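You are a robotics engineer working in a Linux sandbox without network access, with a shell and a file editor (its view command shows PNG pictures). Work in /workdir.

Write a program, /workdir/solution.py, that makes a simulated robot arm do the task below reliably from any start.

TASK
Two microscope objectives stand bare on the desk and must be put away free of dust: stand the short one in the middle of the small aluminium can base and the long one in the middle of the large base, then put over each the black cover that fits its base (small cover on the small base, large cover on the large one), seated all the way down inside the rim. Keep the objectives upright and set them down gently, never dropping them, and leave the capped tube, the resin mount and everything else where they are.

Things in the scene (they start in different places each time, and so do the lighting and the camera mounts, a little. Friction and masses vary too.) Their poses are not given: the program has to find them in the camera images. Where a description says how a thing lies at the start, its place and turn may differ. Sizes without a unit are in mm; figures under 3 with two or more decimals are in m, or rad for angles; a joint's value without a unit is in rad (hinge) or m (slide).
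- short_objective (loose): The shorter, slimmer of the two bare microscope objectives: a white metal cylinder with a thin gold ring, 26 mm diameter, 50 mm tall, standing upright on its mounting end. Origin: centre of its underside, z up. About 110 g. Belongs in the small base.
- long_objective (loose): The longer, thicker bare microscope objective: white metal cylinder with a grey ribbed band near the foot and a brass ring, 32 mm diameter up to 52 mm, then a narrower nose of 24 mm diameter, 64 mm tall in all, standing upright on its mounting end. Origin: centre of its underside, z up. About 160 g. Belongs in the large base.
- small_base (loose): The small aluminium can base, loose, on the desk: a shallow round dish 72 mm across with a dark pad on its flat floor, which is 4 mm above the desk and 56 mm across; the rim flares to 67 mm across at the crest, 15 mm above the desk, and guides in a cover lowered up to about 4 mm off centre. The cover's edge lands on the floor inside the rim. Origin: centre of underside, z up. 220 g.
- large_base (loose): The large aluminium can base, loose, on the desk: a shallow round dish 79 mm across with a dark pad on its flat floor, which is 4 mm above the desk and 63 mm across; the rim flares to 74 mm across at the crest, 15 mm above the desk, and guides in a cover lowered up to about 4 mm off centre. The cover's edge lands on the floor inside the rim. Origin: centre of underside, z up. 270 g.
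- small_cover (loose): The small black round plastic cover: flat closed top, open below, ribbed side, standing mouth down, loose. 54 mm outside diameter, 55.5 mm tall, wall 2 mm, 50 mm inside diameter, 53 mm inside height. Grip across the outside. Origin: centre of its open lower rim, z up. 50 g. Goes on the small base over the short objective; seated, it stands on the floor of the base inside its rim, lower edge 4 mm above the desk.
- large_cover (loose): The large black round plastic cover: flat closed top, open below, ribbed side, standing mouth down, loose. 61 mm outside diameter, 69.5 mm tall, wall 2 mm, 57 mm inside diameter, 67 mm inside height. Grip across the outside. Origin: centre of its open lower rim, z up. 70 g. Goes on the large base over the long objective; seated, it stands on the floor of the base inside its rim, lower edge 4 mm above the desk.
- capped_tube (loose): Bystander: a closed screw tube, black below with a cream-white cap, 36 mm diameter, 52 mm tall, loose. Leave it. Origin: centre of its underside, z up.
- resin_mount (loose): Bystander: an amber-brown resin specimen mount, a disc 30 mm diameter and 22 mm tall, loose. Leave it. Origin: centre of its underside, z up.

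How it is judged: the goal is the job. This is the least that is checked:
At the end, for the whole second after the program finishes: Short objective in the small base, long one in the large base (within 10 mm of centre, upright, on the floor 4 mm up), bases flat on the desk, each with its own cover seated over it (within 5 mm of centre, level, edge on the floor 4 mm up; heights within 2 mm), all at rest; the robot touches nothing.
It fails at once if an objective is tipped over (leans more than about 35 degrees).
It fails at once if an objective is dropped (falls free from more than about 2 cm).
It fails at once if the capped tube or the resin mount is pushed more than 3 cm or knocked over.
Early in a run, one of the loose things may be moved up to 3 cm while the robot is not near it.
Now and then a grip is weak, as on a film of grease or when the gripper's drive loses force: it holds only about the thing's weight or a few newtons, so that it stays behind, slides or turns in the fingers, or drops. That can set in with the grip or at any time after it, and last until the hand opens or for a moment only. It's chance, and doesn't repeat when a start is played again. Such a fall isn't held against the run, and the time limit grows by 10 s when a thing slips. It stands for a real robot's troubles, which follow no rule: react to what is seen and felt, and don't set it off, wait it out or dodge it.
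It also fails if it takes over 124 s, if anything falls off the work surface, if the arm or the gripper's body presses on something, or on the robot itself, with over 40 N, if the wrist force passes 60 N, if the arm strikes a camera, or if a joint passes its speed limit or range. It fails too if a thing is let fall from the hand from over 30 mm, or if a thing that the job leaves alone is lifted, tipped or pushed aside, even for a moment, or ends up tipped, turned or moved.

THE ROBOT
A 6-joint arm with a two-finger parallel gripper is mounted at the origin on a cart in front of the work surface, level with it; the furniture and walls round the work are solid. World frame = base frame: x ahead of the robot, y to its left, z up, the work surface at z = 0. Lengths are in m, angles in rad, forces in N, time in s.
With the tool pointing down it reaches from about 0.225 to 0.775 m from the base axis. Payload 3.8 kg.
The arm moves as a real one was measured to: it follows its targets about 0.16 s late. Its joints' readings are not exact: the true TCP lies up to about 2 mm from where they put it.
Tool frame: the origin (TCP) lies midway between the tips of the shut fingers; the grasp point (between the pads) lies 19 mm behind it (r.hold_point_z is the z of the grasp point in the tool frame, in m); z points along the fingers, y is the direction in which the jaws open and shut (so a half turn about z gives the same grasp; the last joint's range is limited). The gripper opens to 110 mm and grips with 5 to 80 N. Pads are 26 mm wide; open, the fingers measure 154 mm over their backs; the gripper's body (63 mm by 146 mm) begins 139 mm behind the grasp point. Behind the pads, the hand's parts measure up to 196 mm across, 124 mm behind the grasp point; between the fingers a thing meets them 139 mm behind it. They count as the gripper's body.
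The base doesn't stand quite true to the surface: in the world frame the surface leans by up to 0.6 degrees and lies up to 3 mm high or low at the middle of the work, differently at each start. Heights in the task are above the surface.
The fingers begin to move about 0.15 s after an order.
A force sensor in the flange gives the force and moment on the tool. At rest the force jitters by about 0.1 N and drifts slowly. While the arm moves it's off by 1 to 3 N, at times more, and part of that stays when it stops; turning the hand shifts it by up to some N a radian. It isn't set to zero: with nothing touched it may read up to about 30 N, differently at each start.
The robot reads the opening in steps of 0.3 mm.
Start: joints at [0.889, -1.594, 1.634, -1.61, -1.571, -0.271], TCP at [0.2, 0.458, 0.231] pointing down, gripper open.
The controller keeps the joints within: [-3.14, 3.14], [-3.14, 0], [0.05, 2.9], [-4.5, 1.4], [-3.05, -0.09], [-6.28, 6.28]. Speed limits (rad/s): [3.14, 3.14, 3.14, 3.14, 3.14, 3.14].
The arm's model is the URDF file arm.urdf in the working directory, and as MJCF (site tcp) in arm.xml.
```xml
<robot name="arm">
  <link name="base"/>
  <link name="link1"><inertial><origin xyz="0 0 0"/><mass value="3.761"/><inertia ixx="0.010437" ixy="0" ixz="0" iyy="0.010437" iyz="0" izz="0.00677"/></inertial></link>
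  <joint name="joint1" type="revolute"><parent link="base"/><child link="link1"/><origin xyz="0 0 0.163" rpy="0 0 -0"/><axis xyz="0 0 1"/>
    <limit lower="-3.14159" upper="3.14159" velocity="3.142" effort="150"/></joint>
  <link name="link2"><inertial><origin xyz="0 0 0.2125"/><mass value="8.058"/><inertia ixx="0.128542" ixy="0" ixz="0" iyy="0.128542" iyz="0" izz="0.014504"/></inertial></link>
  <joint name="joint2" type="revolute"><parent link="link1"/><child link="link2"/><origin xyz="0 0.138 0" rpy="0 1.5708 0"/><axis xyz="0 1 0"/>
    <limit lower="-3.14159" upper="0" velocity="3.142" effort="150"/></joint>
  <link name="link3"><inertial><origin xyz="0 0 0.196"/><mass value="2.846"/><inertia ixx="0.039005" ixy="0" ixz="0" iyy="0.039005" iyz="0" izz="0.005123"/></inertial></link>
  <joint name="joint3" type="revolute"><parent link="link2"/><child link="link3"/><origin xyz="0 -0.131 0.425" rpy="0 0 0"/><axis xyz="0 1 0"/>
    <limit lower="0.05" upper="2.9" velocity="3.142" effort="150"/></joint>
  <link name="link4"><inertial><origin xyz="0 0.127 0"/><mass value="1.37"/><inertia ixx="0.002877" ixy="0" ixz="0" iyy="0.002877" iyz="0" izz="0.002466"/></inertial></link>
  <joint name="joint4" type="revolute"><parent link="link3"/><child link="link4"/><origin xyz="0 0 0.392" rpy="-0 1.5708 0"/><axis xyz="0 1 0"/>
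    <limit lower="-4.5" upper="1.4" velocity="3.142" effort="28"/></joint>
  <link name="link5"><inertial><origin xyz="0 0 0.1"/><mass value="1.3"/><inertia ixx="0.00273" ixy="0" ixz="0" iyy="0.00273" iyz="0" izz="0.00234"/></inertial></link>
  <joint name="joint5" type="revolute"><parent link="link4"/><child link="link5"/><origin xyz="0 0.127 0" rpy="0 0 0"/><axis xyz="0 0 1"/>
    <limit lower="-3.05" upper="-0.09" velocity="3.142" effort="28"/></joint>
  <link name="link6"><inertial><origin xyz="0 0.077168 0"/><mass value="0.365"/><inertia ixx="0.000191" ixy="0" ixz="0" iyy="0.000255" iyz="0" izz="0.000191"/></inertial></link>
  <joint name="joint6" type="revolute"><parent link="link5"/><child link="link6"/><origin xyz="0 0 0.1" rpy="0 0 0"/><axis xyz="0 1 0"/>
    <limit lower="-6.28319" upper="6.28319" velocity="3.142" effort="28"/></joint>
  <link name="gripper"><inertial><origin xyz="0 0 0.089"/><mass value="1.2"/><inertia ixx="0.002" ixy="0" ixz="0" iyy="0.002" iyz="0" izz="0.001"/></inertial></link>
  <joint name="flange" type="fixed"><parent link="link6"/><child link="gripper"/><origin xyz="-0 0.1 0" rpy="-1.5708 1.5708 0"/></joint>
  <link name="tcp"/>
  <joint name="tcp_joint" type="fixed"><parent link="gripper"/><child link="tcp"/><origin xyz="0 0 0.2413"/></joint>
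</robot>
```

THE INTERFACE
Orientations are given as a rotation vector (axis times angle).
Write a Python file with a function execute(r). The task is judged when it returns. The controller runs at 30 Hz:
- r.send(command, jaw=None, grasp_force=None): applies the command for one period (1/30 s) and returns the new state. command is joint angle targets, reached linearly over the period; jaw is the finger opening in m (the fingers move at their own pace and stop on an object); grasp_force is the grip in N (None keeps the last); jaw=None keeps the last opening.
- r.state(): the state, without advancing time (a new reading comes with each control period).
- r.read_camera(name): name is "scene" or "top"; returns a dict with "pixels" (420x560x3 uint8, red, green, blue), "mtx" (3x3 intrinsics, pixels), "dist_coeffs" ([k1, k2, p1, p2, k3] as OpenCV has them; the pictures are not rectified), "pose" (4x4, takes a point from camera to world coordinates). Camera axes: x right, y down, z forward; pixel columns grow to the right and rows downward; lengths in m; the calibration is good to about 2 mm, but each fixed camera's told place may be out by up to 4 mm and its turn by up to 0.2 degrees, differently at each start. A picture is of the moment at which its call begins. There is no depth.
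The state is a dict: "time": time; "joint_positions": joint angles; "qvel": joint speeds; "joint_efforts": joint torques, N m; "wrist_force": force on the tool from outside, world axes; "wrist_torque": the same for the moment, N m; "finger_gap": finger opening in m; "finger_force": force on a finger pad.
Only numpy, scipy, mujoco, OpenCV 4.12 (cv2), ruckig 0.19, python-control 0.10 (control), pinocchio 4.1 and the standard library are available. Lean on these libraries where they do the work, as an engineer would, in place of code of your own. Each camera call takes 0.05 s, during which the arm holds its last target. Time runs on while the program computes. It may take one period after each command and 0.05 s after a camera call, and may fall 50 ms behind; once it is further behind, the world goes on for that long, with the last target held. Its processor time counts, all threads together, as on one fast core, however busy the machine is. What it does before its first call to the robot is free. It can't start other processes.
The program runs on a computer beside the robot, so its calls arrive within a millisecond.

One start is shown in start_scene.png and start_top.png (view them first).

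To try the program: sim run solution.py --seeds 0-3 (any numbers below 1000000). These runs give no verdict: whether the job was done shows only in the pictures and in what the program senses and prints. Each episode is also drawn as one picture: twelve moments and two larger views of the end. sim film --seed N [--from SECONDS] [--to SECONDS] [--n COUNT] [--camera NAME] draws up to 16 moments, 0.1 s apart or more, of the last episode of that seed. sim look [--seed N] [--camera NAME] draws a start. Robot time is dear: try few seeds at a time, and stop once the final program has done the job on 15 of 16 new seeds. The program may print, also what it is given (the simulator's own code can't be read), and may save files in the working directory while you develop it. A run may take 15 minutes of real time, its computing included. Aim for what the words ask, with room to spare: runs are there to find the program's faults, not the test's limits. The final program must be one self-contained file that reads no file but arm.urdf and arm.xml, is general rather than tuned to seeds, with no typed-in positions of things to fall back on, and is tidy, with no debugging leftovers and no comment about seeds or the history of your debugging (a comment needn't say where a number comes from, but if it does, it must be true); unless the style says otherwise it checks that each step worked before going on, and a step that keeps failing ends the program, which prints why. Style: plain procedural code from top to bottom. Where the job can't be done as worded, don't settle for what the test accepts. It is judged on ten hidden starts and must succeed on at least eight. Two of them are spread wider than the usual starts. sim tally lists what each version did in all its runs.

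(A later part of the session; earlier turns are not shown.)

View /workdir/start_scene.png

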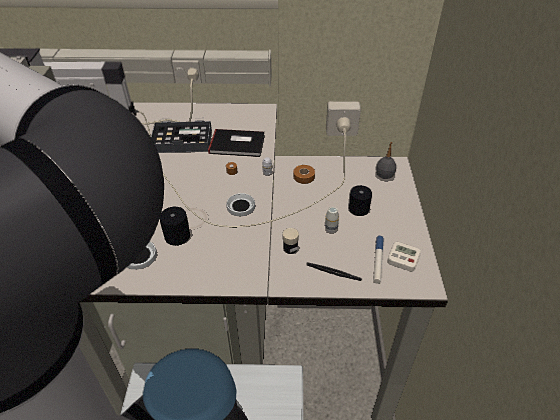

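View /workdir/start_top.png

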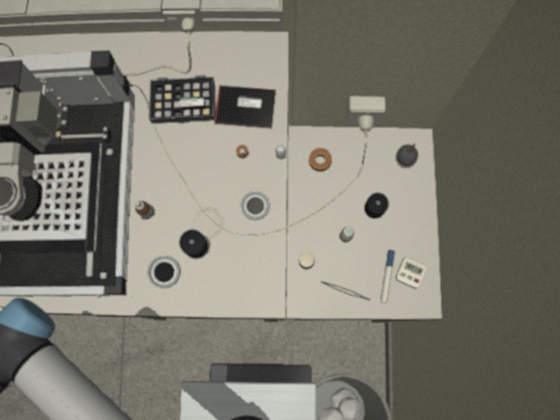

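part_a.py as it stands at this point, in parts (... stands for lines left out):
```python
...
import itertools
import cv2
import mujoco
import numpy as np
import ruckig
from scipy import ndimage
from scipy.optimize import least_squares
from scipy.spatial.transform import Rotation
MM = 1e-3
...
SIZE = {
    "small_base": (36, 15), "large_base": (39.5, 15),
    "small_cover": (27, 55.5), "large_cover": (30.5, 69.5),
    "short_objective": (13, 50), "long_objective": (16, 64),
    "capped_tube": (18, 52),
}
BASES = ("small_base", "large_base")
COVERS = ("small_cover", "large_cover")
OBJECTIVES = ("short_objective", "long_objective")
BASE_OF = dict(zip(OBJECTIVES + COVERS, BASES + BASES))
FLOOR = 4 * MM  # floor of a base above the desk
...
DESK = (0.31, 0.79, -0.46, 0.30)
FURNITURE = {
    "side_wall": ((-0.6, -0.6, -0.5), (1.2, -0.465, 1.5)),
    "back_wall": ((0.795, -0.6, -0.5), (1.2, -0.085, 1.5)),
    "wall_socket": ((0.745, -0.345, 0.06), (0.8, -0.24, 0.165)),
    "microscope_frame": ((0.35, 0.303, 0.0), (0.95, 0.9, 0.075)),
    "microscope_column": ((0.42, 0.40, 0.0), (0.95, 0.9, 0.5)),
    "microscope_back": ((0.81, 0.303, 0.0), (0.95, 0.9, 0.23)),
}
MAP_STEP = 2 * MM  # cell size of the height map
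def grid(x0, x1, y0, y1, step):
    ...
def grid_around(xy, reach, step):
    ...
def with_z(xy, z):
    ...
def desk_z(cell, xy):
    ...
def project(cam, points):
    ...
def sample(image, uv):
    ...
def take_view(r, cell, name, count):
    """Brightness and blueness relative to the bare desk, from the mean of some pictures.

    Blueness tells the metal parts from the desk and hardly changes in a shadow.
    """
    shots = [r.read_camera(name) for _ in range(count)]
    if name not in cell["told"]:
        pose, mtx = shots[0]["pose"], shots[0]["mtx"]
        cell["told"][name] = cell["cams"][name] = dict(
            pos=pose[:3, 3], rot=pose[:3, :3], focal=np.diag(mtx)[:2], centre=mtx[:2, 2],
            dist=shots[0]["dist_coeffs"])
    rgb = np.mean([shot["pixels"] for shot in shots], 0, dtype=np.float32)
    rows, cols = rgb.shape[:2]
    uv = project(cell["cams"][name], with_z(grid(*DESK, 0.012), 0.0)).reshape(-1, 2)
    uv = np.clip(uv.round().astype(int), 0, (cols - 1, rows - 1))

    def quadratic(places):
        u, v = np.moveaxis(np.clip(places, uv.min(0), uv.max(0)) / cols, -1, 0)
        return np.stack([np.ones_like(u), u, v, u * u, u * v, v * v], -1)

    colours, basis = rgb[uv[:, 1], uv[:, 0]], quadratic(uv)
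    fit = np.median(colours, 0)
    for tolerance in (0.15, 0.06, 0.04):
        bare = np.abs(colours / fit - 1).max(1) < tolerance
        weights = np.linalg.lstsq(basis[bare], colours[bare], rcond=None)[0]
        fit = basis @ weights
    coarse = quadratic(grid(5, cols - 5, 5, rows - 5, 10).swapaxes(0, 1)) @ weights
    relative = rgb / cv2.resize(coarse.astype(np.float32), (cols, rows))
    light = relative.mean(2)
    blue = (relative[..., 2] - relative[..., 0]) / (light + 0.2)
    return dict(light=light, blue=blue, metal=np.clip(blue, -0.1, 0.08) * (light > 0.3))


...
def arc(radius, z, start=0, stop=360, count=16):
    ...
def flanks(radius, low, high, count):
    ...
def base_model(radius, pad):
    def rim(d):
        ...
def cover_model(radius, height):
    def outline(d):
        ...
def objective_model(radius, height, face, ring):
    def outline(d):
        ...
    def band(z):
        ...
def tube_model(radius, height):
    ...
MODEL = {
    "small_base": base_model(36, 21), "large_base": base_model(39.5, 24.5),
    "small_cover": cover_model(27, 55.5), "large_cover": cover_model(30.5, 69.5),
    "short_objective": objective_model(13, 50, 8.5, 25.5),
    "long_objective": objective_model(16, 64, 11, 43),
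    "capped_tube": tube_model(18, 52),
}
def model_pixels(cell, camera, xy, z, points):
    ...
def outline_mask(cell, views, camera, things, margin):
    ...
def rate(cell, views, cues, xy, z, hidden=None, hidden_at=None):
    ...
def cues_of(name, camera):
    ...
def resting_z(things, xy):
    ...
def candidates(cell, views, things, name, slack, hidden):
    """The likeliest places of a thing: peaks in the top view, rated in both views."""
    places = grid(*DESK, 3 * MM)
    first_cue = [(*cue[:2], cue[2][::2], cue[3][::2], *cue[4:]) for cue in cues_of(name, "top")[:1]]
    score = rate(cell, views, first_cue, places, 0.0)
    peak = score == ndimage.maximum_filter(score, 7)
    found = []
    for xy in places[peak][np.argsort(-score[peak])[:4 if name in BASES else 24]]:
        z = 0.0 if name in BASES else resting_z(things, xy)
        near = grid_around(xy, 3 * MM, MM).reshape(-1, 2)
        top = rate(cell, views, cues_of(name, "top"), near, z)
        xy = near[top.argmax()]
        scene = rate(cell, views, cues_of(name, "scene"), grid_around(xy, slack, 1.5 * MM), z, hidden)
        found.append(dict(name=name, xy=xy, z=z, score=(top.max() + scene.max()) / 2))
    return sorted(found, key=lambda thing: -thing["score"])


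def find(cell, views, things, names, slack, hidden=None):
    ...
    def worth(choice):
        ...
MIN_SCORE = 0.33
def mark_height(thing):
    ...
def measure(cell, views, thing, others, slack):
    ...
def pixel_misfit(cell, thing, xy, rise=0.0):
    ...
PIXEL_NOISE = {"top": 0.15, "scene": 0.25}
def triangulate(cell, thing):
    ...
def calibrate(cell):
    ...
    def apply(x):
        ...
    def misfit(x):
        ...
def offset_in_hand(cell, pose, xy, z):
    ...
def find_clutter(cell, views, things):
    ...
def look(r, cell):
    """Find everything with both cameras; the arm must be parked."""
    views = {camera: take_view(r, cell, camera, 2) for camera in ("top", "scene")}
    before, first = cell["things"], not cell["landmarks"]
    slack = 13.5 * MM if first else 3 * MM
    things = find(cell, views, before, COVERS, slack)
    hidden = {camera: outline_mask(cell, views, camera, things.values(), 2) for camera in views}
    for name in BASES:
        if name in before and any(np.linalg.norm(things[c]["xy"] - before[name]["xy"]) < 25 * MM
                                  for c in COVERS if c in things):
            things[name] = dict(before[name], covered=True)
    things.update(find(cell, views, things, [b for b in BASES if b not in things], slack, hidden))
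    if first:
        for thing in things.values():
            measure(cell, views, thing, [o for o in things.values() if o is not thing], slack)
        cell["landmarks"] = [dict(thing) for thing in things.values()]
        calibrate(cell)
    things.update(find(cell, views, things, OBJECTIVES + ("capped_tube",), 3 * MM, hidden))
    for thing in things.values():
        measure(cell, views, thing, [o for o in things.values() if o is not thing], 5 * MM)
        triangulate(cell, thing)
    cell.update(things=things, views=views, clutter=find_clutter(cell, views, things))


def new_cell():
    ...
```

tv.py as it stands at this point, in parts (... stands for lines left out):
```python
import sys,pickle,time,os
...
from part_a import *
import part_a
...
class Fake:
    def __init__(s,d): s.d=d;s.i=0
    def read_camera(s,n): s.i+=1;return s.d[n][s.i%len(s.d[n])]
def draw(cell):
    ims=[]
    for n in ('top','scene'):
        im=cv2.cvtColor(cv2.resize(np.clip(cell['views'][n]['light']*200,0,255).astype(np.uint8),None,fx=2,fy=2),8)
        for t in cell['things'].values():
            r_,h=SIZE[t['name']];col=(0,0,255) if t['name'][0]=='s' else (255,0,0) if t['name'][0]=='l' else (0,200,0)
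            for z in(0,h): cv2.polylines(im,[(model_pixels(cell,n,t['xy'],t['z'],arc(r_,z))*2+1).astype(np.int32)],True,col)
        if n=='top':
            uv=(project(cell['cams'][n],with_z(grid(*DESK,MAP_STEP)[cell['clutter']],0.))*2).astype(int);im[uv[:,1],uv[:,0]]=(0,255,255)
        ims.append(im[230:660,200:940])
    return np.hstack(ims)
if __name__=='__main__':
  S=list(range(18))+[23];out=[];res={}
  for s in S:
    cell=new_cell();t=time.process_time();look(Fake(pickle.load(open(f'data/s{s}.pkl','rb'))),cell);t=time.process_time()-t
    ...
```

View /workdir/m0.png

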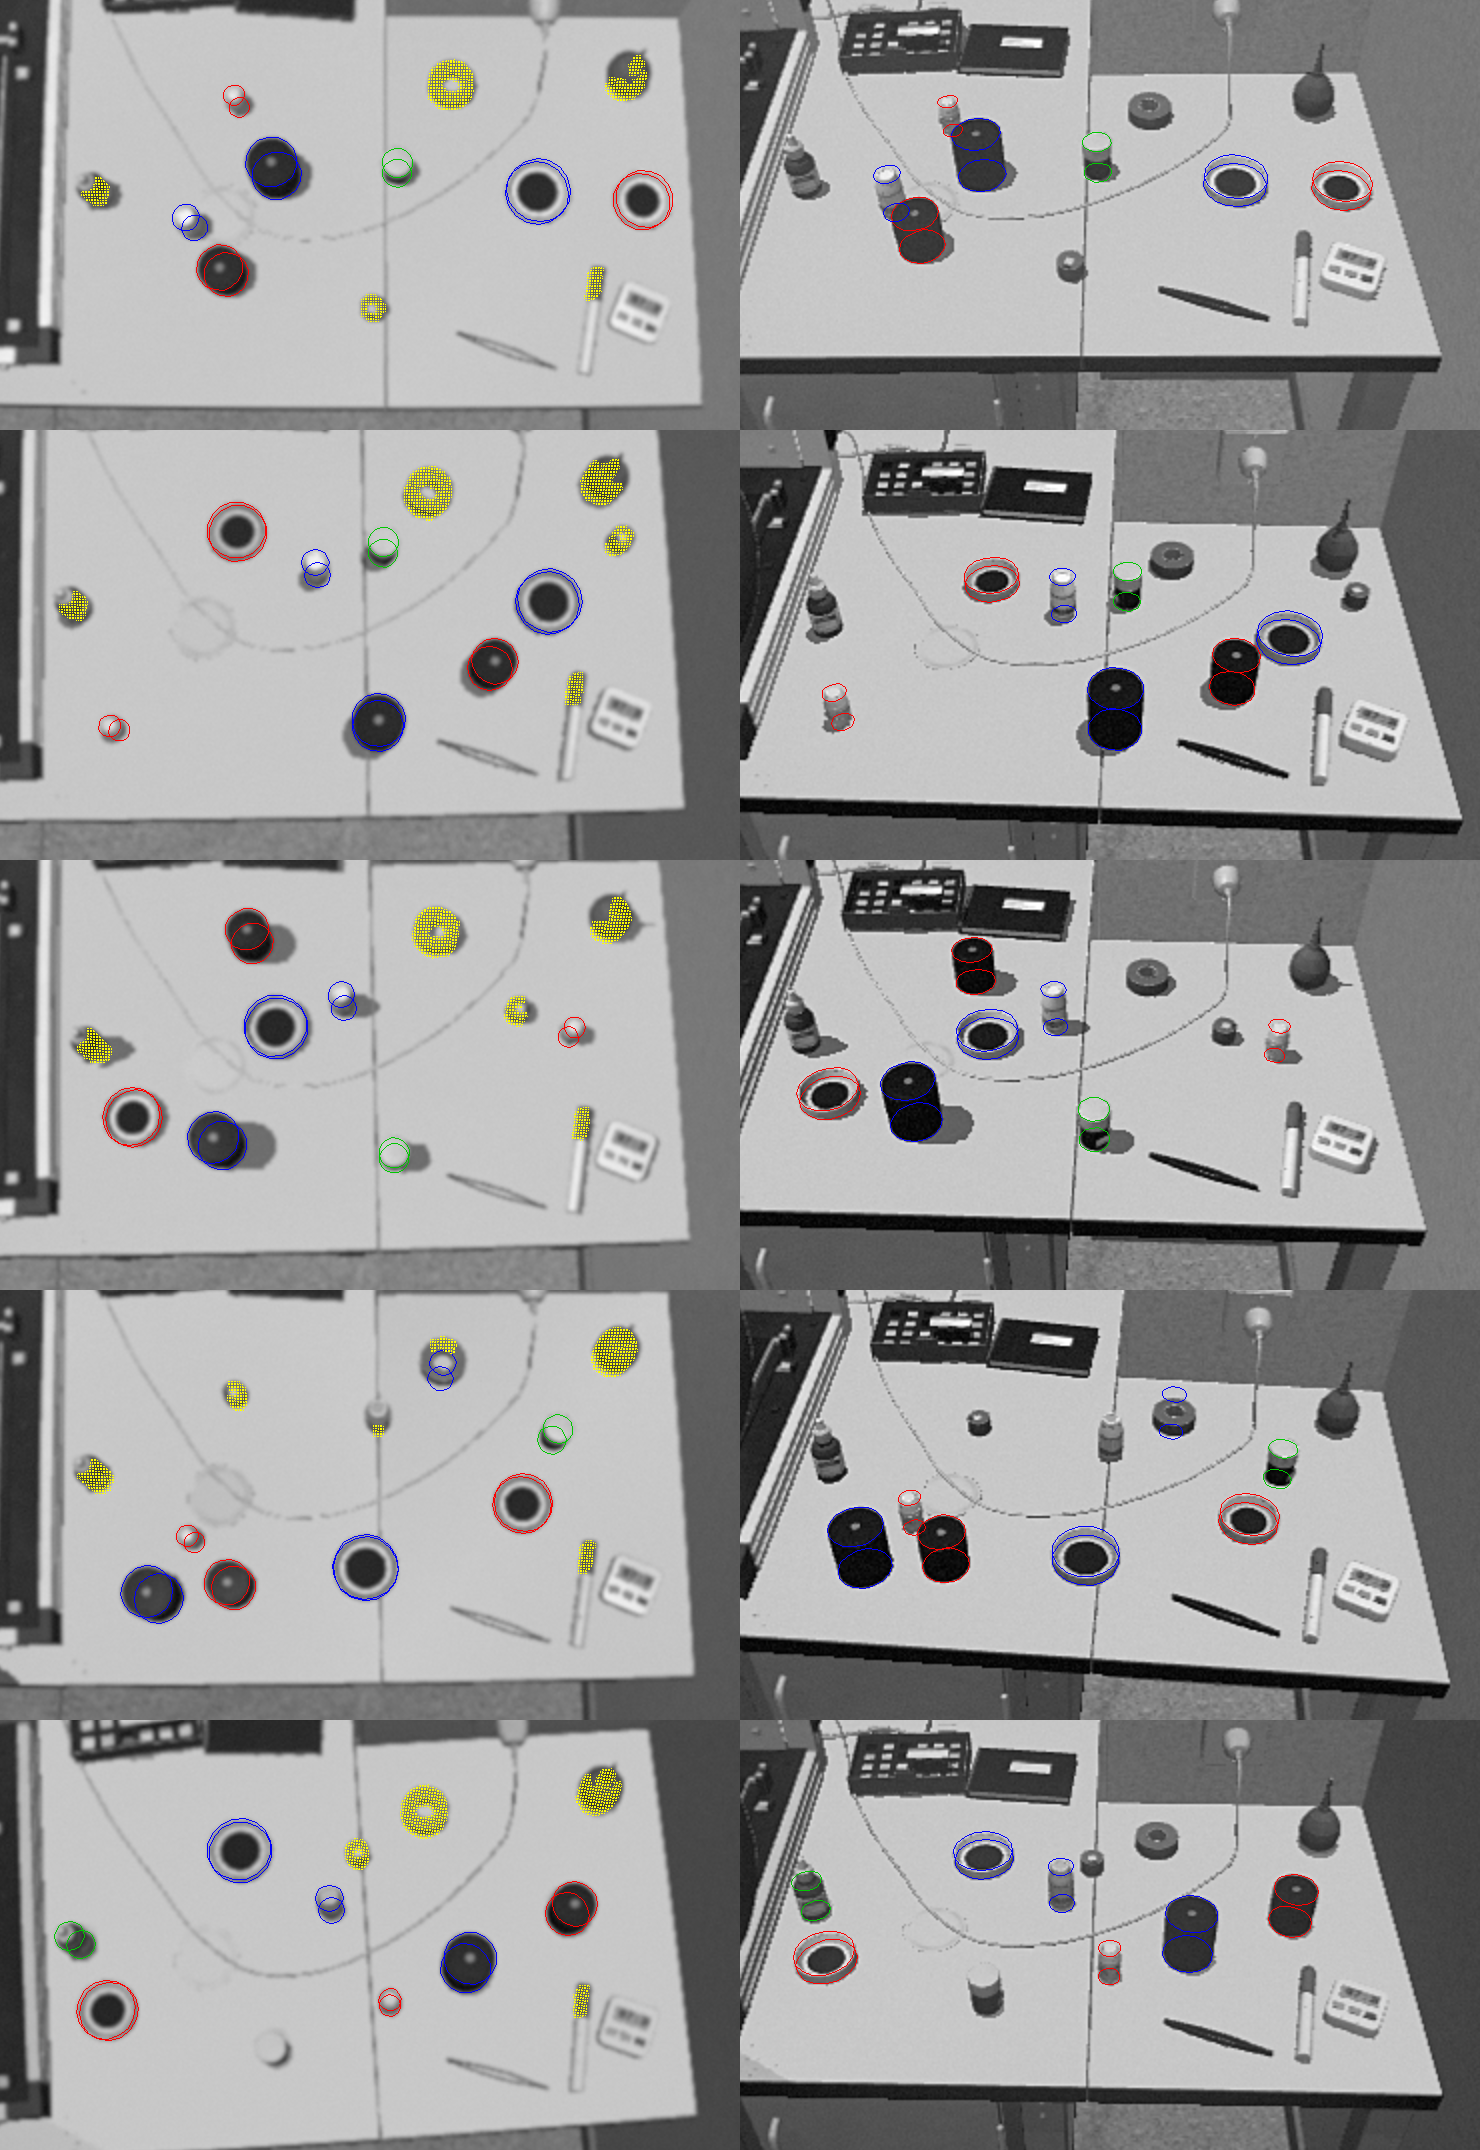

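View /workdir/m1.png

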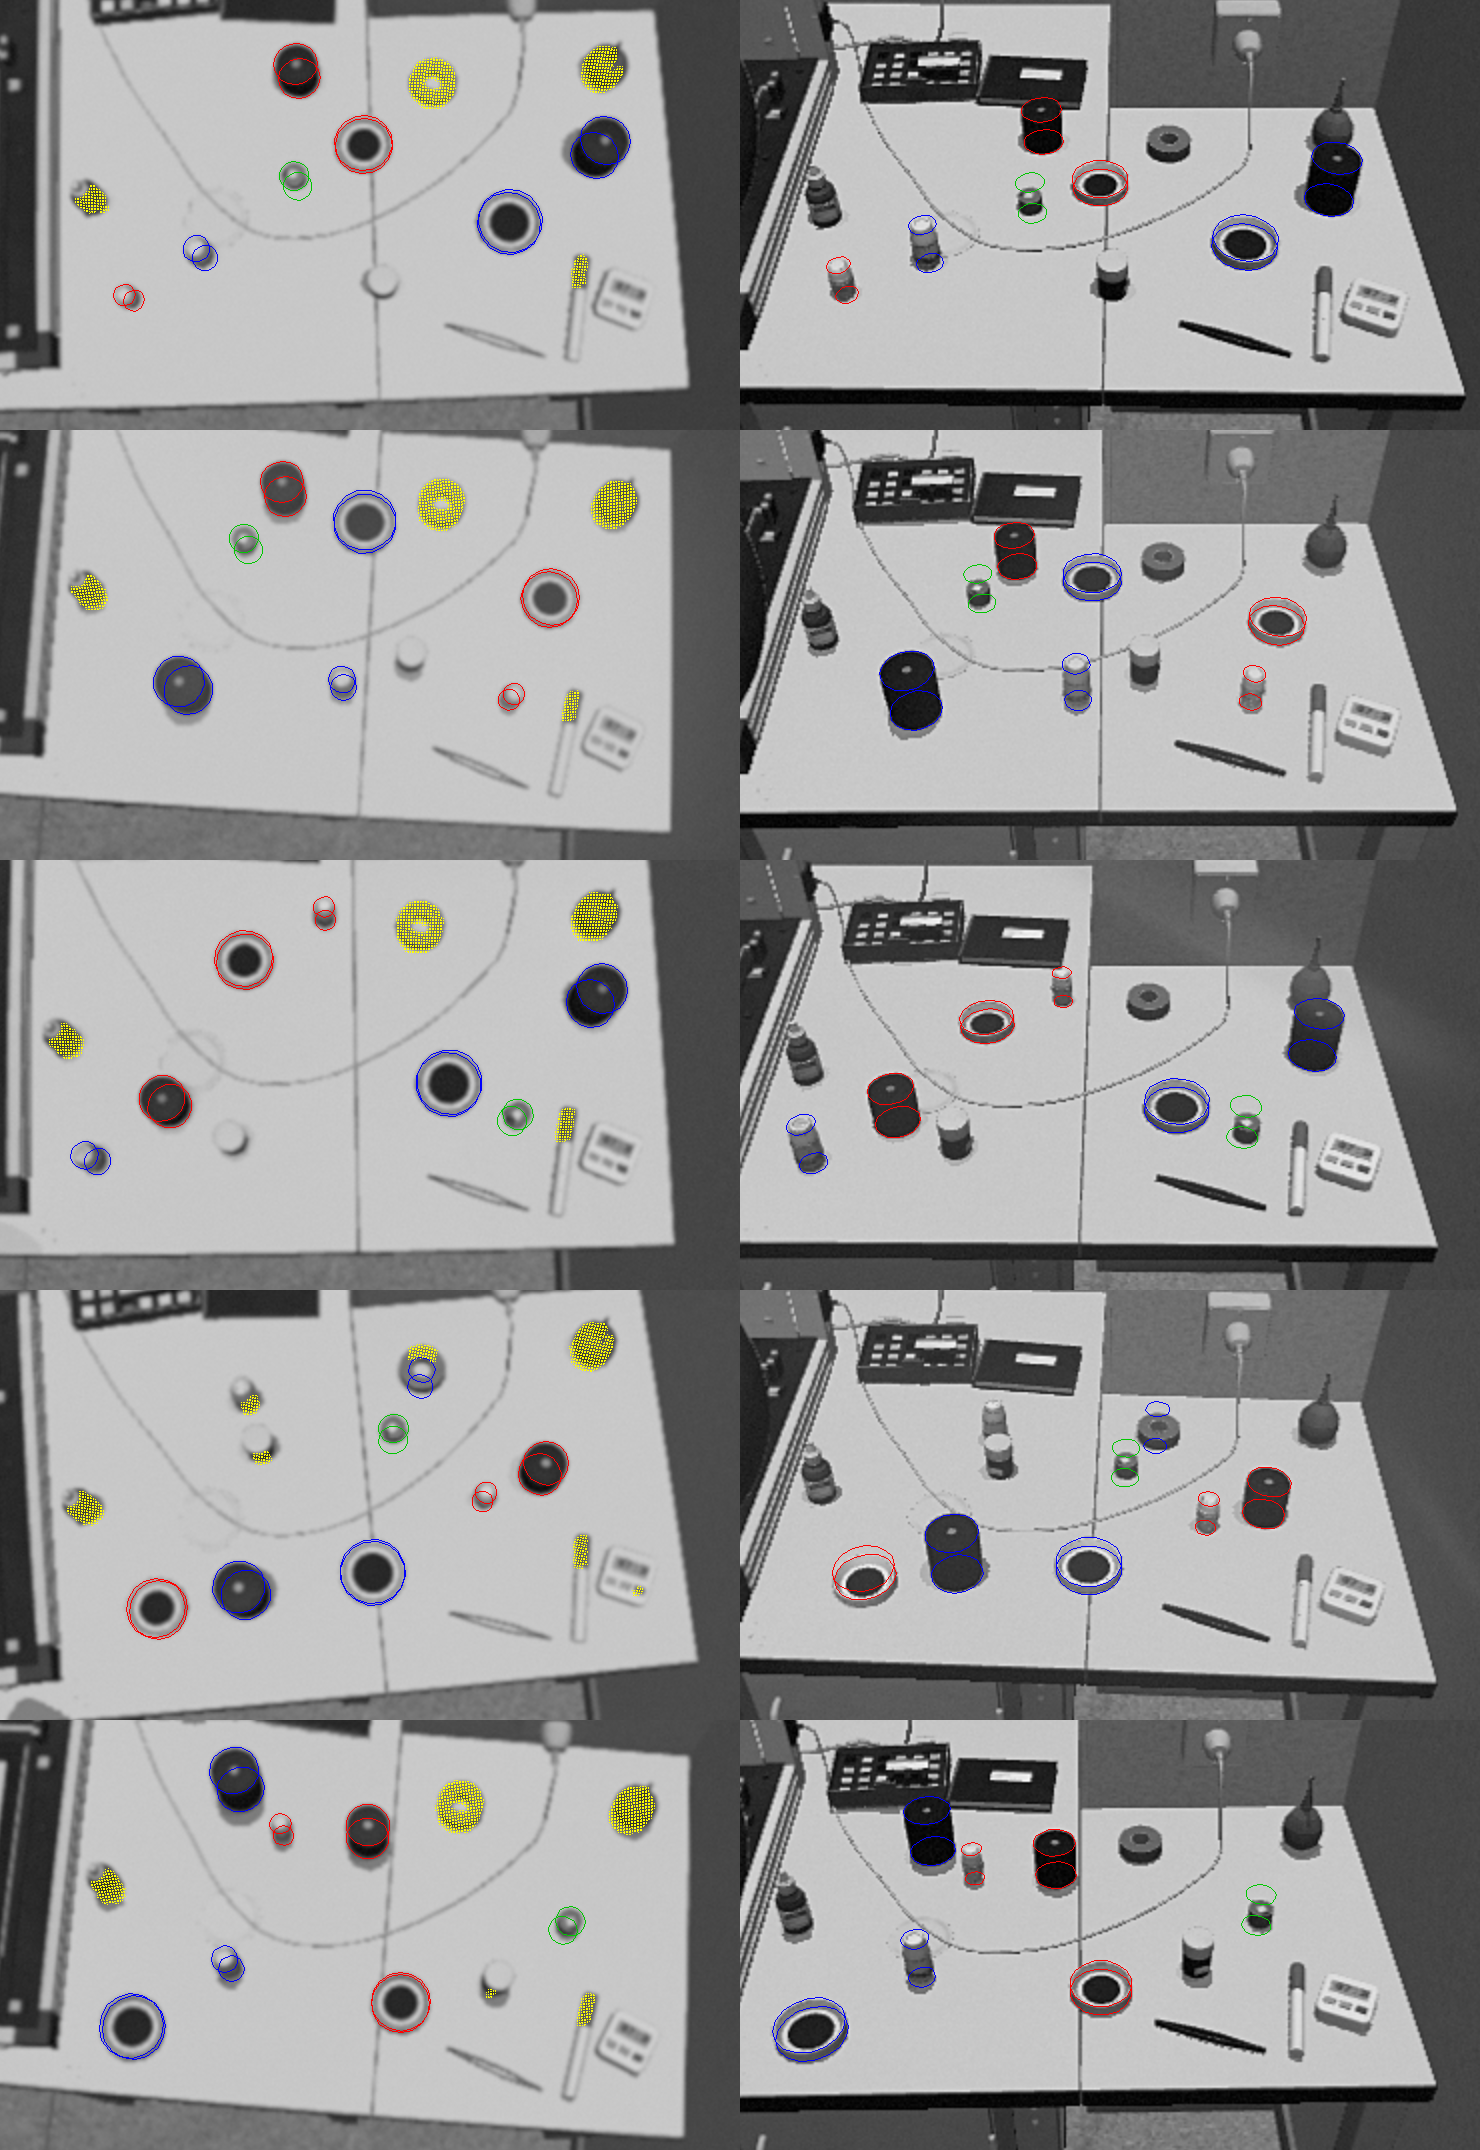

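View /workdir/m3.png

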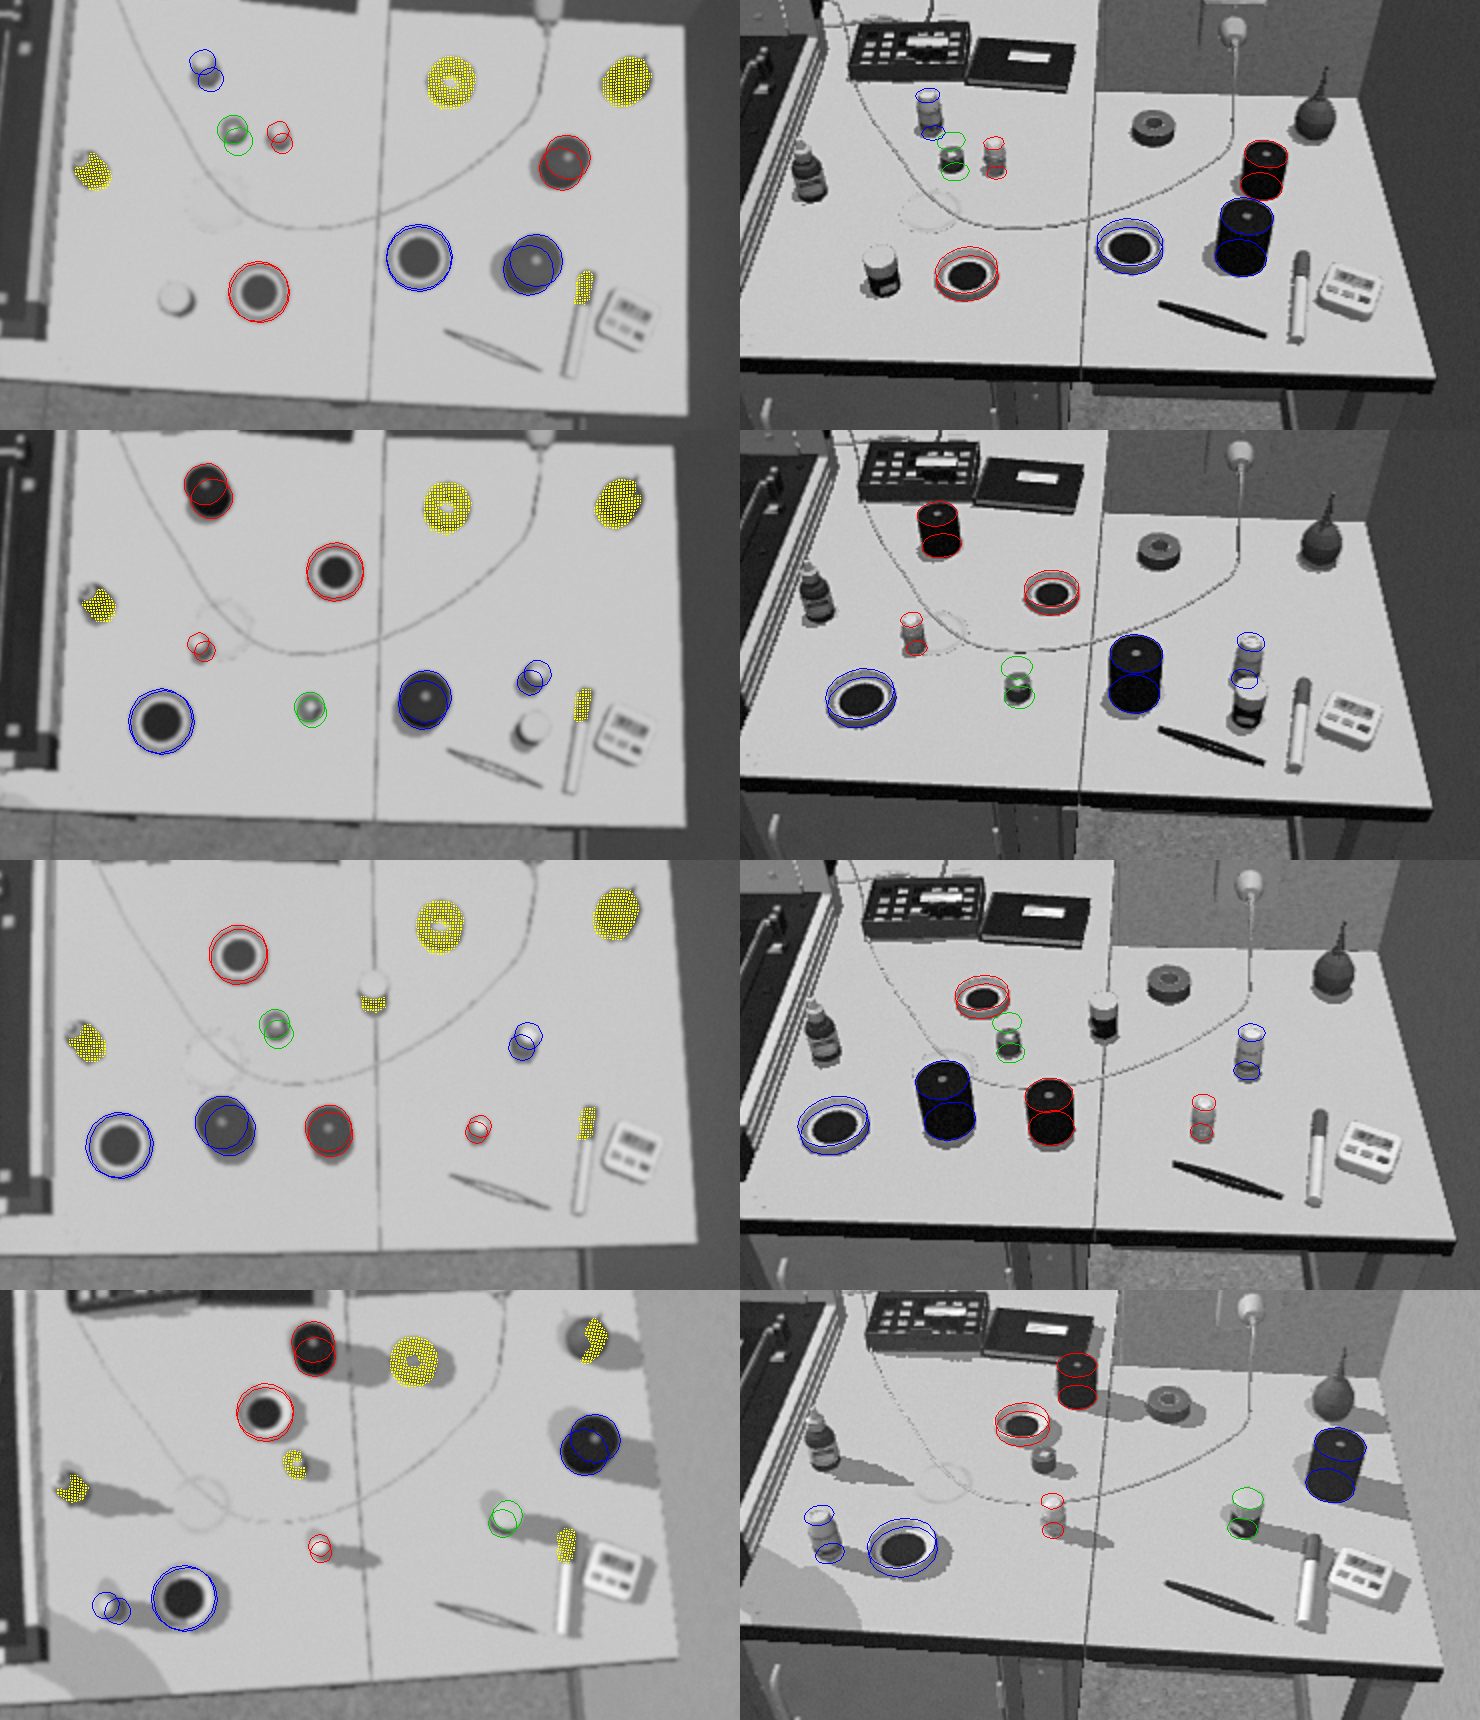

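```bash
cd /workdir; python3 - <<'E'
s=open('part_a.py').read()
s=s.replace('''    return dict(light=light, blue=blue, metal=np.clip(blue, -0.1, 0.08) * (light > 0.3))''','''    orange = cv2.morphologyEx(np.float32(blue < -0.2), cv2.MORPH_OPEN, np.ones((3, 3)))
    return dict(light=light, blue=blue, orange=orange,
                metal=np.clip(blue, -0.1, 0.08) * (light > 0.3))''')
s=s.replace('''        found.append(dict(name=name, xy=xy, z=z, score=(top.max() + scene.max()) / 2))''','''        radius, height = SIZE[name]
        orange = sample(views["top"]["orange"], model_pixels(
            cell, "top", xy, z, np.vstack([arc(radius - 3, height), arc(radius - 3, height / 2)])))
        found.append(dict(name=name, xy=xy, z=z,
                          score=0.35 * top.max() + 0.65 * scene.max() - orange.mean()))''')
s=s.replace('slack = 13.5 * MM if first','slack = 21 * MM if first')
s=s.replace('''    if first:
        for thing in things.values():
            measure(cell, views, thing, [o for o in things.values() if o is not thing], slack)
''','''    for reach in (slack, 7 * MM) if first else ():
        for thing in things.values():
            measure(cell, views, thing, [o for o in things.values() if o is not thing], reach)
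''')
open('part_a.py','w').write(s)
E
python3 tv.py
cat > tc.py <<'E'
from tv import *
R={}
for s in list(range(18))+[23]:
    cell=new_cell();look(Fake(pickle.load(open(f'data/s{s}.pkl','rb'))),cell);v=cell['views']
    print(s,end=' ')
    hidden = {c: outline_mask(cell, v, c, [cell['things'][k] for k in COVERS], 2) for c in v}
    for n in OBJECTIVES+('capped_tube',)+COVERS+BASES:
        C=[c for c in candidates(cell,v,{},n,3e-3,hidden if n not in COVERS else None) if all(np.linalg.norm(c['xy']-cell['things'][o]['xy'])>.02 for o in SIZE if o==n)]
        print(n[:7],'%.2f/%.2f'%(cell['things'][n]['score'],C[0]['score']),end=' ')
    print()
    for n in OBJECTIVES:
        t=cell['things'][n];r_,h=SIZE[n];row=[]
        def ol(d): return np.vstack([arc(r_+d,h-14,90,270),arc(r_+d,8,-90,90)])
        for cue in MODEL[n]+[('top','blue',ol(-2.5),ol(2.5),.06,1)]:
            near=grid_around(t['xy'],.006,.0003).reshape(-1,2);sc=rate(cell,v,[cue],near,0.)
            w=np.maximum(sc-sc.max()+.15*(sc.max()-np.median(sc)),0);row.append(np.r_[w@near/w.sum()*1e3,sc.max()])
        row=np.array(row);a=cell['cams']['top']['pos'][:2]-t['xy'];b=cell['cams']['scene']['pos'][:2]-t['xy']
        R.setdefault(n,[]).append((row,a,b/np.linalg.norm(b)))
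for n in R:
    print(n)
    for row,a,b in R[n]:
        d=row[:,:2]-row[3,:2];print(a,'along',d@b,'lat',d@[-b[1],b[0]],row[:,2])
E
python3 tc.py
```

```text
0 0.76s [-0.17 -0.99  5.5 ] small_b:0.78/2 large_b:0.76/2 small_c:0.75/2 large_c:0.76/2 short_o:0.59/2 long_ob:0.69/2 capped_:0.82/2
1 0.68s [ 0.58 -2.4   0.83] small_b:0.75/2 large_b:0.78/2 small_c:0.83/2 large_c:0.85/2 short_o:0.68/2 long_ob:0.73/2 capped_:0.83/2
2 0.70s [-0.63 -0.34  1.33] small_b:0.82/2 large_b:0.80/2 small_c:0.80/2 large_c:0.83/2 short_o:0.65/2 long_ob:0.67/2 capped_:0.86/2
3 0.66s [-0.08  0.59 -2.23] small_b:0.80/2 large_b:0.79/2 small_c:0.85/2 large_c:0.86/2 short_o:0.70/2 long_ob:0.33/1 capped_:0.84/2
4 0.68s [ 0.88 -1.76 -3.93] small_b:0.74/2 large_b:0.71/2 small_c:0.80/2 large_c:0.80/2 short_o:0.62/2 long_ob:0.48/2 capped_:0.38/2
5 0.67s [ 0.27 -0.93  1.16] small_b:0.78/1 large_b:0.80/2 small_c:0.76/2 large_c:0.78/2 short_o:0.60/2 long_ob:0.52/2 capped_:0.60/2
6 0.70s [ 0.73 -2.5   1.27] small_b:0.73/2 large_b:0.70/2 small_c:0.74/2 large_c:0.81/2 short_o:0.60/2 long_ob:0.57/2 capped_:0.46/2
7 0.70s [-0.48 -0.27  7.54] small_b:0.72/2 large_b:0.77/2 small_c:0.80/2 large_c:0.70/2 short_o:0.59/2 long_ob:0.53/2 capped_:0.71/2
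8 0.70s [ 1.01 -1.3  -8.82] small_b:0.79/1 large_b:0.79/2 small_c:0.84/2 large_c:0.81/2 short_o:0.59/2 long_ob:0.43/2 capped_:0.55/2
9 0.68s [-0.4  -1.65 -1.69] small_b:0.79/2 large_b:0.78/2 small_c:0.83/2 large_c:0.76/2 short_o:0.64/2 long_ob:0.61/2 capped_:0.51/2
10 0.66s [ 0.5  -1.13  1.64] small_b:0.78/2 large_b:0.73/2 small_c:0.77/2 large_c:0.68/2 short_o:0.63/2 long_ob:0.67/2 capped_:0.81/2
11 0.65s [-0.32  1.38 -2.96] small_b:0.75/2 large_b:0.72/2 small_c:0.82/2 large_c:0.83/2 short_o:0.68/2 long_ob:0.71/2 capped_:0.85/2
12 0.67s [ 0.03  2.48 -4.56] small_b:0.80/2 large_b:0.82/2 small_c:0.81/2 large_c:0.83/2 short_o:0.62/2 long_ob:0.50/2 capped_:0.70/2
13 0.65s [-0.03 -0.22  0.19] small_b:0.81/2 large_b:0.84/2 small_c:0.82/2 large_c:0.81/2 short_o:0.71/2 long_ob:0.60/2 capped_:0.85/2
14 0.66s [0.38 0.73 0.7 ] small_b:0.73/2 large_b:0.71/2 small_c:0.79/2 large_c:0.79/2 short_o:0.64/2 long_ob:0.65/2 capped_:0.78/2
15 0.67s [-0.46 -1.34  7.18] small_b:0.76/2 large_b:0.75/2 small_c:0.80/2 large_c:0.79/2 short_o:0.47/2 long_ob:0.50/2 capped_:0.70/2
16 0.70s [ 0.49 -2.6  -0.05] small_b:0.76/2 large_b:0.77/2 small_c:0.80/2 large_c:0.84/2 short_o:0.62/2 long_ob:0.58/2 capped_:0.70/2
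17 0.70s [ 0.74 -1.01  2.12] small_b:0.78/2 large_b:0.78/2 small_c:0.80/2 large_c:0.79/2 short_o:0.70/2 long_ob:0.64/2 capped_:0.74/2
23 0.68s [ 0.24  0.52 -4.25] small_b:0.69/2 large_b:0.68/2 small_c:0.73/2 large_c:0.80/2 short_o:0.64/2 long_ob:0.53/2 capped_:0.83/2
small_cover [-0.01 -0.01  0.03  0.04] [0.03 0.02 0.07 0.08] [0.07 0.03 0.22 0.15]
large_cover [-0.    0.    0.01 -0.01] [0.03 0.04 0.07 0.17] [0.07 0.15 0.13 0.6 ]
small_base [ 0.01  0.01 -0.03 -0.06] [0.03 0.02 0.09 0.09] [0.08 0.06 0.23 0.21]
large_base [ 0.02  0.   -0.04 -0.02] [0.03 0.04 0.09 0.14] [0.1  0.13 0.32 0.5 ]
short_objective [ 0.08  0.16 -0.19 -0.7 ] [0.2  0.08 0.53 0.32] [0.36 0.27 0.93 1.24]
long_objective [ 0.08  0.03 -0.22 -0.21] [0.12 0.08 0.33 0.31] [0.34 0.17 0.92 0.87]
capped_tube [ 0.06 -0.   -0.18 -0.1 ] [0.28 0.23 0.81 0.71] [0.88 0.69 2.57 1.59]
0 short_o 0.59/0.42 long_ob 0.69/0.33 capped_ 0.82/0.35 small_c 0.75/0.28 large_c 0.76/0.27 small_b 0.78/0.41 large_b 0.76/0.44 
1 short_o 0.68/0.44 long_ob 0.73/0.36 capped_ 0.83/0.39 small_c 0.83/0.34 large_c 0.85/0.28 small_b 0.75/0.44 large_b 0.78/0.30 
2 short_o 0.65/0.43 long_ob 0.67/0.33 capped_ 0.86/0.42 small_c 0.80/0.36 large_c 0.83/0.28 small_b 0.82/0.44 large_b 0.80/0.28 
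3 short_o 0.70/0.40 long_ob 0.33/0.27 capped_ 0.84/0.44 small_c 0.85/0.29 large_c 0.86/0.29 small_b 0.80/0.44 large_b 0.79/0.28 
4 short_o 0.62/0.44 long_ob 0.48/0.35 capped_ 0.38/0.36 small_c 0.80/0.33 large_c 0.80/0.29 small_b 0.74/0.40 large_b 0.71/0.29 
5 short_o 0.60/0.44 long_ob 0.52/0.32 capped_ 0.60/0.50 small_c 0.76/0.31 large_c 0.78/0.29 small_b 0.78/0.48 large_b 0.80/0.28 
6 short_o 0.60/0.39 long_ob 0.57/0.34 capped_ 0.46/0.43 small_c 0.74/0.32 large_c 0.81/0.29 small_b 0.73/0.36 large_b 0.70/0.27 
7 short_o 0.59/0.41 long_ob 0.53/0.34 capped_ 0.71/0.51 small_c 0.80/0.29 large_c 0.70/0.27 small_b 0.72/0.43 large_b 0.77/0.28 
8 short_o 0.59/0.46 long_ob 0.43/0.32 capped_ 0.55/0.49 small_c 0.84/0.32 large_c 0.81/0.26 small_b 0.79/0.31 large_b 0.79/0.28 
9 short_o 0.64/0.45 long_ob 0.61/0.33 capped_ 0.51/0.35 small_c 0.83/0.29 large_c 0.76/0.30 small_b 0.79/0.45 large_b 0.78/0.28 
10 short_o 0.63/0.40 long_ob 0.67/0.25 capped_ 0.81/0.52 small_c 0.77/0.28 large_c 0.68/0.30 small_b 0.78/0.39 large_b 0.73/0.43 
11 short_o 0.68/0.49 long_ob 0.71/0.39 capped_ 0.85/0.34 small_c 0.82/0.31 large_c 0.83/0.30 small_b 0.75/0.43 large_b 0.72/0.30 
12 short_o 0.62/0.40 long_ob 0.50/0.35 capped_ 0.70/0.44 small_c 0.81/0.32 large_c 0.83/0.30 small_b 0.80/0.46 large_b 0.82/0.28 
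13 short_o 0.71/0.36 long_ob 0.60/0.32 capped_ 0.85/0.55 small_c 0.82/0.30 large_c 0.81/0.34 small_b 0.81/0.44 large_b 0.84/0.43 
14 short_o 0.64/0.43 long_ob 0.65/0.35 capped_ 0.78/0.48 small_c 0.79/0.37 large_c 0.79/0.27 small_b 0.73/0.38 large_b 0.71/0.27 
15 short_o 0.47/0.39 long_ob 0.50/0.34 capped_ 0.70/0.37 small_c 0.80/0.37 large_c 0.79/0.31 small_b 0.76/0.34 large_b 0.75/0.27 
16 short_o 0.62/0.44 long_ob 0.58/0.30 capped_ 0.70/0.43 small_c 0.80/0.34 large_c 0.84/0.31 small_b 0.76/0.45 large_b 0.77/0.29 
17 short_o 0.70/0.37 long_ob 0.64/0.32 capped_ 0.74/0.58 small_c 0.80/0.28 large_c 0.79/0.29 small_b 0.78/0.38 large_b 0.78/0.27 
23 short_o 0.64/0.46 long_ob 0.53/0.31 capped_ 0.83/0.44 small_c 0.73/0.27 large_c 0.80/0.22 small_b 0.69/0.38 large_b 0.68/0.43 
short_objective
[-0.41 -0.18] along [5.01 2.25 4.46 0.   2.68] lat [ 0.04 -0.94 -0.65  0.    0.26] [0.68 0.54 0.6  0.85 0.52]
[-0.13 -0.3 ] along [ 4.62  1.44  3.29  0.   -0.01] lat [ 1.47  0.05 -0.4   0.   -1.98] [0.74 0.57 0.68 0.86 0.53]
[-0.31  0.23] along [ 1.39  6.94  2.57  0.   -1.03] lat [-1.05 -1.37  0.84  0.   -0.46] [0.76 0.56 0.57 0.82 0.49]
[-0.22 -0.23] along [5.08 1.98 2.19 0.   0.71] lat [ 2.06 -0.5  -0.01  0.    0.26] [0.77 0.68 0.59 0.85 0.54]
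[-0.18  0.02] along [3.74 5.61 0.98 0.   2.62] lat [-0.18  0.37  0.22  0.   -5.68] [0.76 0.5  0.53 0.69 0.1 ]
[-0.19 -0.31] along [4.94 8.73 3.76 0.   6.54] lat [ 1.96  0.58  0.5   0.   -5.13] [0.66 0.57 0.54 0.75 0.07]
[-0.2   0.16] along [ 3.98  4.18  2.34  0.   -2.62] lat [-0.71  0.35  0.1   0.    3.01] [0.66 0.49 0.58 0.77 0.23]
[-0.45 -0.03] along [3.8  1.04 3.31 0.   1.16] lat [ 0.21 -0.23 -0.53  0.   -0.3 ] [0.61 0.55 0.59 0.69 0.48]
[-0.28  0.15] along [5.16 9.24 2.16 0.   7.49] lat [-0.93 -0.51  0.15  0.    4.97] [0.71 0.53 0.57 0.79 0.17]
[-0.4  -0.14] along [4.05 1.36 4.05 0.   1.96] lat [1.38 0.31 0.79 0.   1.4 ] [0.62 0.63 0.65 0.82 0.39]
[-0.29  0.15] along [3.52 2.8  3.12 0.   0.13] lat [-1.02  0.59 -0.31  0.   -0.29] [0.77 0.47 0.54 0.81 0.51]
[-0.27  0.13] along [ 2.42  2.49  1.91  0.   -0.99] lat [-1.36 -1.18  0.22  0.    0.82] [0.72 0.69 0.63 0.85 0.47]
[-0.2  -0.34] along [3.49 2.09 2.83 0.   1.75] lat [ 2.45 -0.15  0.68  0.    1.94] [0.7  0.62 0.56 0.74 0.34]
[-0.17 -0.1 ] along [ 3.3   1.22  2.33  0.   -0.57] lat [ 1.08  0.15 -0.49  0.   -0.37] [0.8  0.63 0.68 0.89 0.54]
[-0.14 -0.27] along [ 2.08  6.54  2.34  0.   -1.27] lat [ 2.72 -0.41  0.41  0.   -0.46] [0.81 0.63 0.62 0.86 0.58]
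[-0.37 -0.15] along [ 6.34 10.93  1.42  0.    1.76] lat [ 0.75  0.1  -0.29  0.    3.83] [0.61 0.56 0.62 0.85 0.07]
[-0.26 -0.21] along [ 4.51  2.07  2.57  0.   -0.24] lat [ 1.63  0.72  0.47  0.   -0.56] [0.68 0.6  0.5  0.78 0.42]
[-0.18  0.11] along [ 2.8   1.22  2.85  0.   -0.8 ] lat [-0.65 -0.13 -0.12  0.    1.35] [0.81 0.62 0.63 0.85 0.49]
[-0.22 -0.04] along [ 1.39  3.11  2.89  0.   -1.85] lat [-2.61 -2.37 -0.66  0.   -1.47] [0.79 0.63 0.62 0.83 0.62]
long_objective
[-0.26 -0.23] along [ 1.09 -1.14 -0.5   0.    1.84] lat [ 0.91 -1.03 -0.12  0.    0.94] [0.77 0.68 0.48 0.84 0.43]
[-0.32 -0.06] along [-0.46 -1.    1.09  0.    0.29] lat [0.68 1.04 0.51 0.   0.97] [0.78 0.79 0.57 0.84 0.5 ]
[-0.36 -0.05] along [-0.11 -1.07  0.06  0.   -0.18] lat [ 0.27 -1.84 -0.01  0.   -0.2 ] [0.71 0.61 0.56 0.86 0.38]
[-0.51 -0.33] along [ 0.1  -1.19 -2.23  0.    6.68] lat [-5.39 -8.21 -6.69  0.   -2.2 ] [0.41 0.56 0.3  0.11 0.04]
[-0.3  -0.04] along [ 1.33 -0.55 -1.86  0.    6.31] lat [ 0.2   0.17 -1.99  0.   -4.32] [ 0.46  0.52  0.36  0.76 -0.02]
[-0.24 -0.22] along [2.92 0.65 1.28 0.   5.78] lat [ 0.91 -0.27 -0.05  0.   -1.21] [0.62 0.68 0.33 0.54 0.04]
[-0.2  -0.05] along [ 1.35 -0.6   2.87  0.    2.65] lat [ 0.17 -0.49 -1.99  0.    4.8 ] [0.64 0.7  0.35 0.76 0.08]
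[-0.15 -0.31] along [ 1.44  0.02 -1.28  0.   -0.57] lat [2.71 0.1  0.34 0.   1.  ] [0.44 0.61 0.41 0.79 0.2 ]
[-0.43 -0.13] along [ 4.35 -0.66  1.23  0.   -0.56] lat [0.48 0.44 1.79 0.   0.2 ] [0.47 0.55 0.27 0.6  0.07]
[-0.22 -0.19] along [ 1.47 -1.97 -1.26  0.    0.62] lat [ 1.61 -1.62  2.14  0.    1.29] [0.64 0.67 0.53 0.8  0.26]
[-0.19 -0.19] along [ 1.33 -1.01  0.78  0.    3.76] lat [ 1.1   0.97 -0.01  0.    1.79] [0.7  0.68 0.51 0.85 0.33]
[-0.27 -0.28] along [-0.14 -1.14  1.87  0.    0.29] lat [-0.66 -0.61  0.38  0.   -0.04] [0.84 0.83 0.54 0.82 0.39]
[-0.43 -0.22] along [ 1.66 -1.61  2.27  0.   -1.5 ] lat [ 0.74 -1.77 -2.73  0.    0.21] [0.54 0.55 0.45 0.69 0.37]
[-0.29  0.17] along [-0.17 -0.65  1.78  0.    0.61] lat [-0.74  0.55 -1.11  0.   -1.76] [0.58 0.62 0.53 0.79 0.34]
[-0.24 -0.2 ] along [-0.84 -0.24  0.3   0.    0.9 ] lat [ 1.85 -0.47  0.    0.    2.27] [0.76 0.62 0.49 0.83 0.39]
[-0.44 -0.24] along [ 3.02 -1.66 -1.2   0.   -3.66] lat [ 1.91  1.52  0.56  0.   -1.97] [0.42 0.59 0.51 0.8  0.1 ]
[-0.23  0.19] along [ 1.13 -0.22 -2.24  0.    0.1 ] lat [-1.24  0.31 -1.17  0.   -0.83] [0.6  0.64 0.41 0.75 0.16]
[-0.28  0.17] along [-0.01 -1.23 -1.2   0.   -1.08] lat [-0.6   0.89  0.04  0.   -0.53] [0.71 0.69 0.46 0.78 0.49]
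[-0.16 -0.29] along [-0.8  -2.21  2.99  0.   -0.18] lat [ 1.13 -2.54 -0.68  0.    1.23] [0.55 0.56 0.53 0.83 0.32]
```

```bash
cd /workdir; cat > tc2.py <<'E'
from tv import *
D=[]
def best(cell,cues,xy):
    near=grid_around(xy,.005,.0004).reshape(-1,2);sc=rate(cell,cell['views'],cues,near,0.)
    w=np.maximum(sc-sc.max()+.15*(sc.max()-np.median(sc)),0);return w@near/w.sum(),sc.max()
for s in list(range(18))+[23]:
    cell=new_cell();look(Fake(pickle.load(open(f'data/s{s}.pkl','rb'))),cell)
    for n in OBJECTIVES:
        if (s,n)==(3,'long_objective'):continue
        D.append((cell,n,best(cell,MODEL[n][3:],cell['things'][n]['xy'])[0]))
def ev(n,cues,lab):
    E=[]
    for cell,m,xy in D:
        if m!=n:continue
        p,sc=best(cell,cues,xy);a=cell['cams'][cues[0][0]]['pos'][:2]-xy;a/=np.linalg.norm(a);d=(p-xy)*1e3
        E.append((d@a,d@[-a[1],a[0]],sc))
    E=np.array(E);print(n,lab,E.mean(0),E.std(0),E[:,2].min().round(2))
for n,FZ in (('short_objective',[(8.5,49),(10,46),(11,44),(12,42),(9,45)]),('long_objective',[(11,63),(12,63),(12,60),(13,60)])):
    r_,h=SIZE[n]
    for f,z in FZ:
        ev(n,[('top','light',arc(f-3,z),arc(f+3,z),.25,1)],f'top {f} {z}')
        ev(n,[('scene','light',arc(f-3,z,-110,110,8),arc(f+3,z,-110,110,8),.35,1)],f'sce {f} {z}')
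    for f,z in ([(6,49),(7,48),(8.5,49)] if h==50 else [(10,63),(11,63)]):
        def ol(d): return np.vstack([flanks(r_+d,10,h-16,6),arc(f+1.5*d,z,100,260,5)])
        ev(n,[('scene','metal',ol(-2),ol(2),.06,1)],f'outl {f} {z}')
E
python3 tc2.py
```

```text
short_objective top 8.5 49 [ 3.76 -0.18  0.72] [1.04 0.93 0.07] 0.6
short_objective sce 8.5 49 [ 2.24 -0.17  0.56] [1.04 0.71 0.07] 0.43
short_objective top 10 46 [ 3.61 -0.2   0.56] [1.05 1.02 0.1 ] 0.39
short_objective sce 10 46 [-1.18 -0.14  0.43] [3.47 1.39 0.07] 0.34
short_objective top 11 44 [ 3.04 -0.23  0.34] [1.66 1.19 0.13] 0.18
short_objective sce 11 44 [-2.28 -0.35  0.37] [2.27 3.33 0.06] 0.27
short_objective top 12 42 [-2.72 -1.48  0.2 ] [2.9  2.93 0.1 ] 0.09
short_objective sce 12 42 [-3.16 -0.36  0.33] [1.01 3.97 0.06] 0.24
short_objective top 9 45 [ 3.06 -0.18  0.68] [1.06 0.96 0.07] 0.55
short_objective sce 9 45 [-0.65 -0.23  0.55] [3.19 0.71 0.06] 0.44
short_objective outl 6 49 [-0.19  0.09  0.6 ] [0.77 0.49 0.04] 0.52
short_objective outl 7 48 [-0.09  0.09  0.6 ] [0.83 0.49 0.04] 0.52
short_objective outl 8.5 49 [2.63 0.07 0.59] [0.89 0.47 0.05] 0.5
long_objective top 11 63 [1.34 0.33 0.62] [1.35 0.75 0.12] 0.42
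long_objective sce 11 63 [-0.87 -0.26  0.64] [0.71 1.12 0.08] 0.52
long_objective top 12 63 [0.9  0.28 0.47] [1.6  0.77 0.16] 0.25
long_objective sce 12 63 [-2.4  -0.16  0.55] [0.83 1.35 0.08] 0.4
long_objective top 12 60 [0.12 0.28 0.48] [1.57 0.77 0.16] 0.25
long_objective sce 12 60 [-4.7  -0.35  0.54] [0.49 1.11 0.09] 0.38
long_objective top 13 60 [-2.26  0.2   0.31] [2.82 1.46 0.17] 0.1
long_objective sce 13 60 [-5.09 -0.54  0.43] [0.48 1.52 0.08] 0.27
long_objective outl 10 63 [-0.93 -0.11  0.46] [1.78 1.43 0.08] 0.29
long_objective outl 11 63 [ 0.31 -0.2   0.46] [1.63 1.29 0.08] 0.27
```

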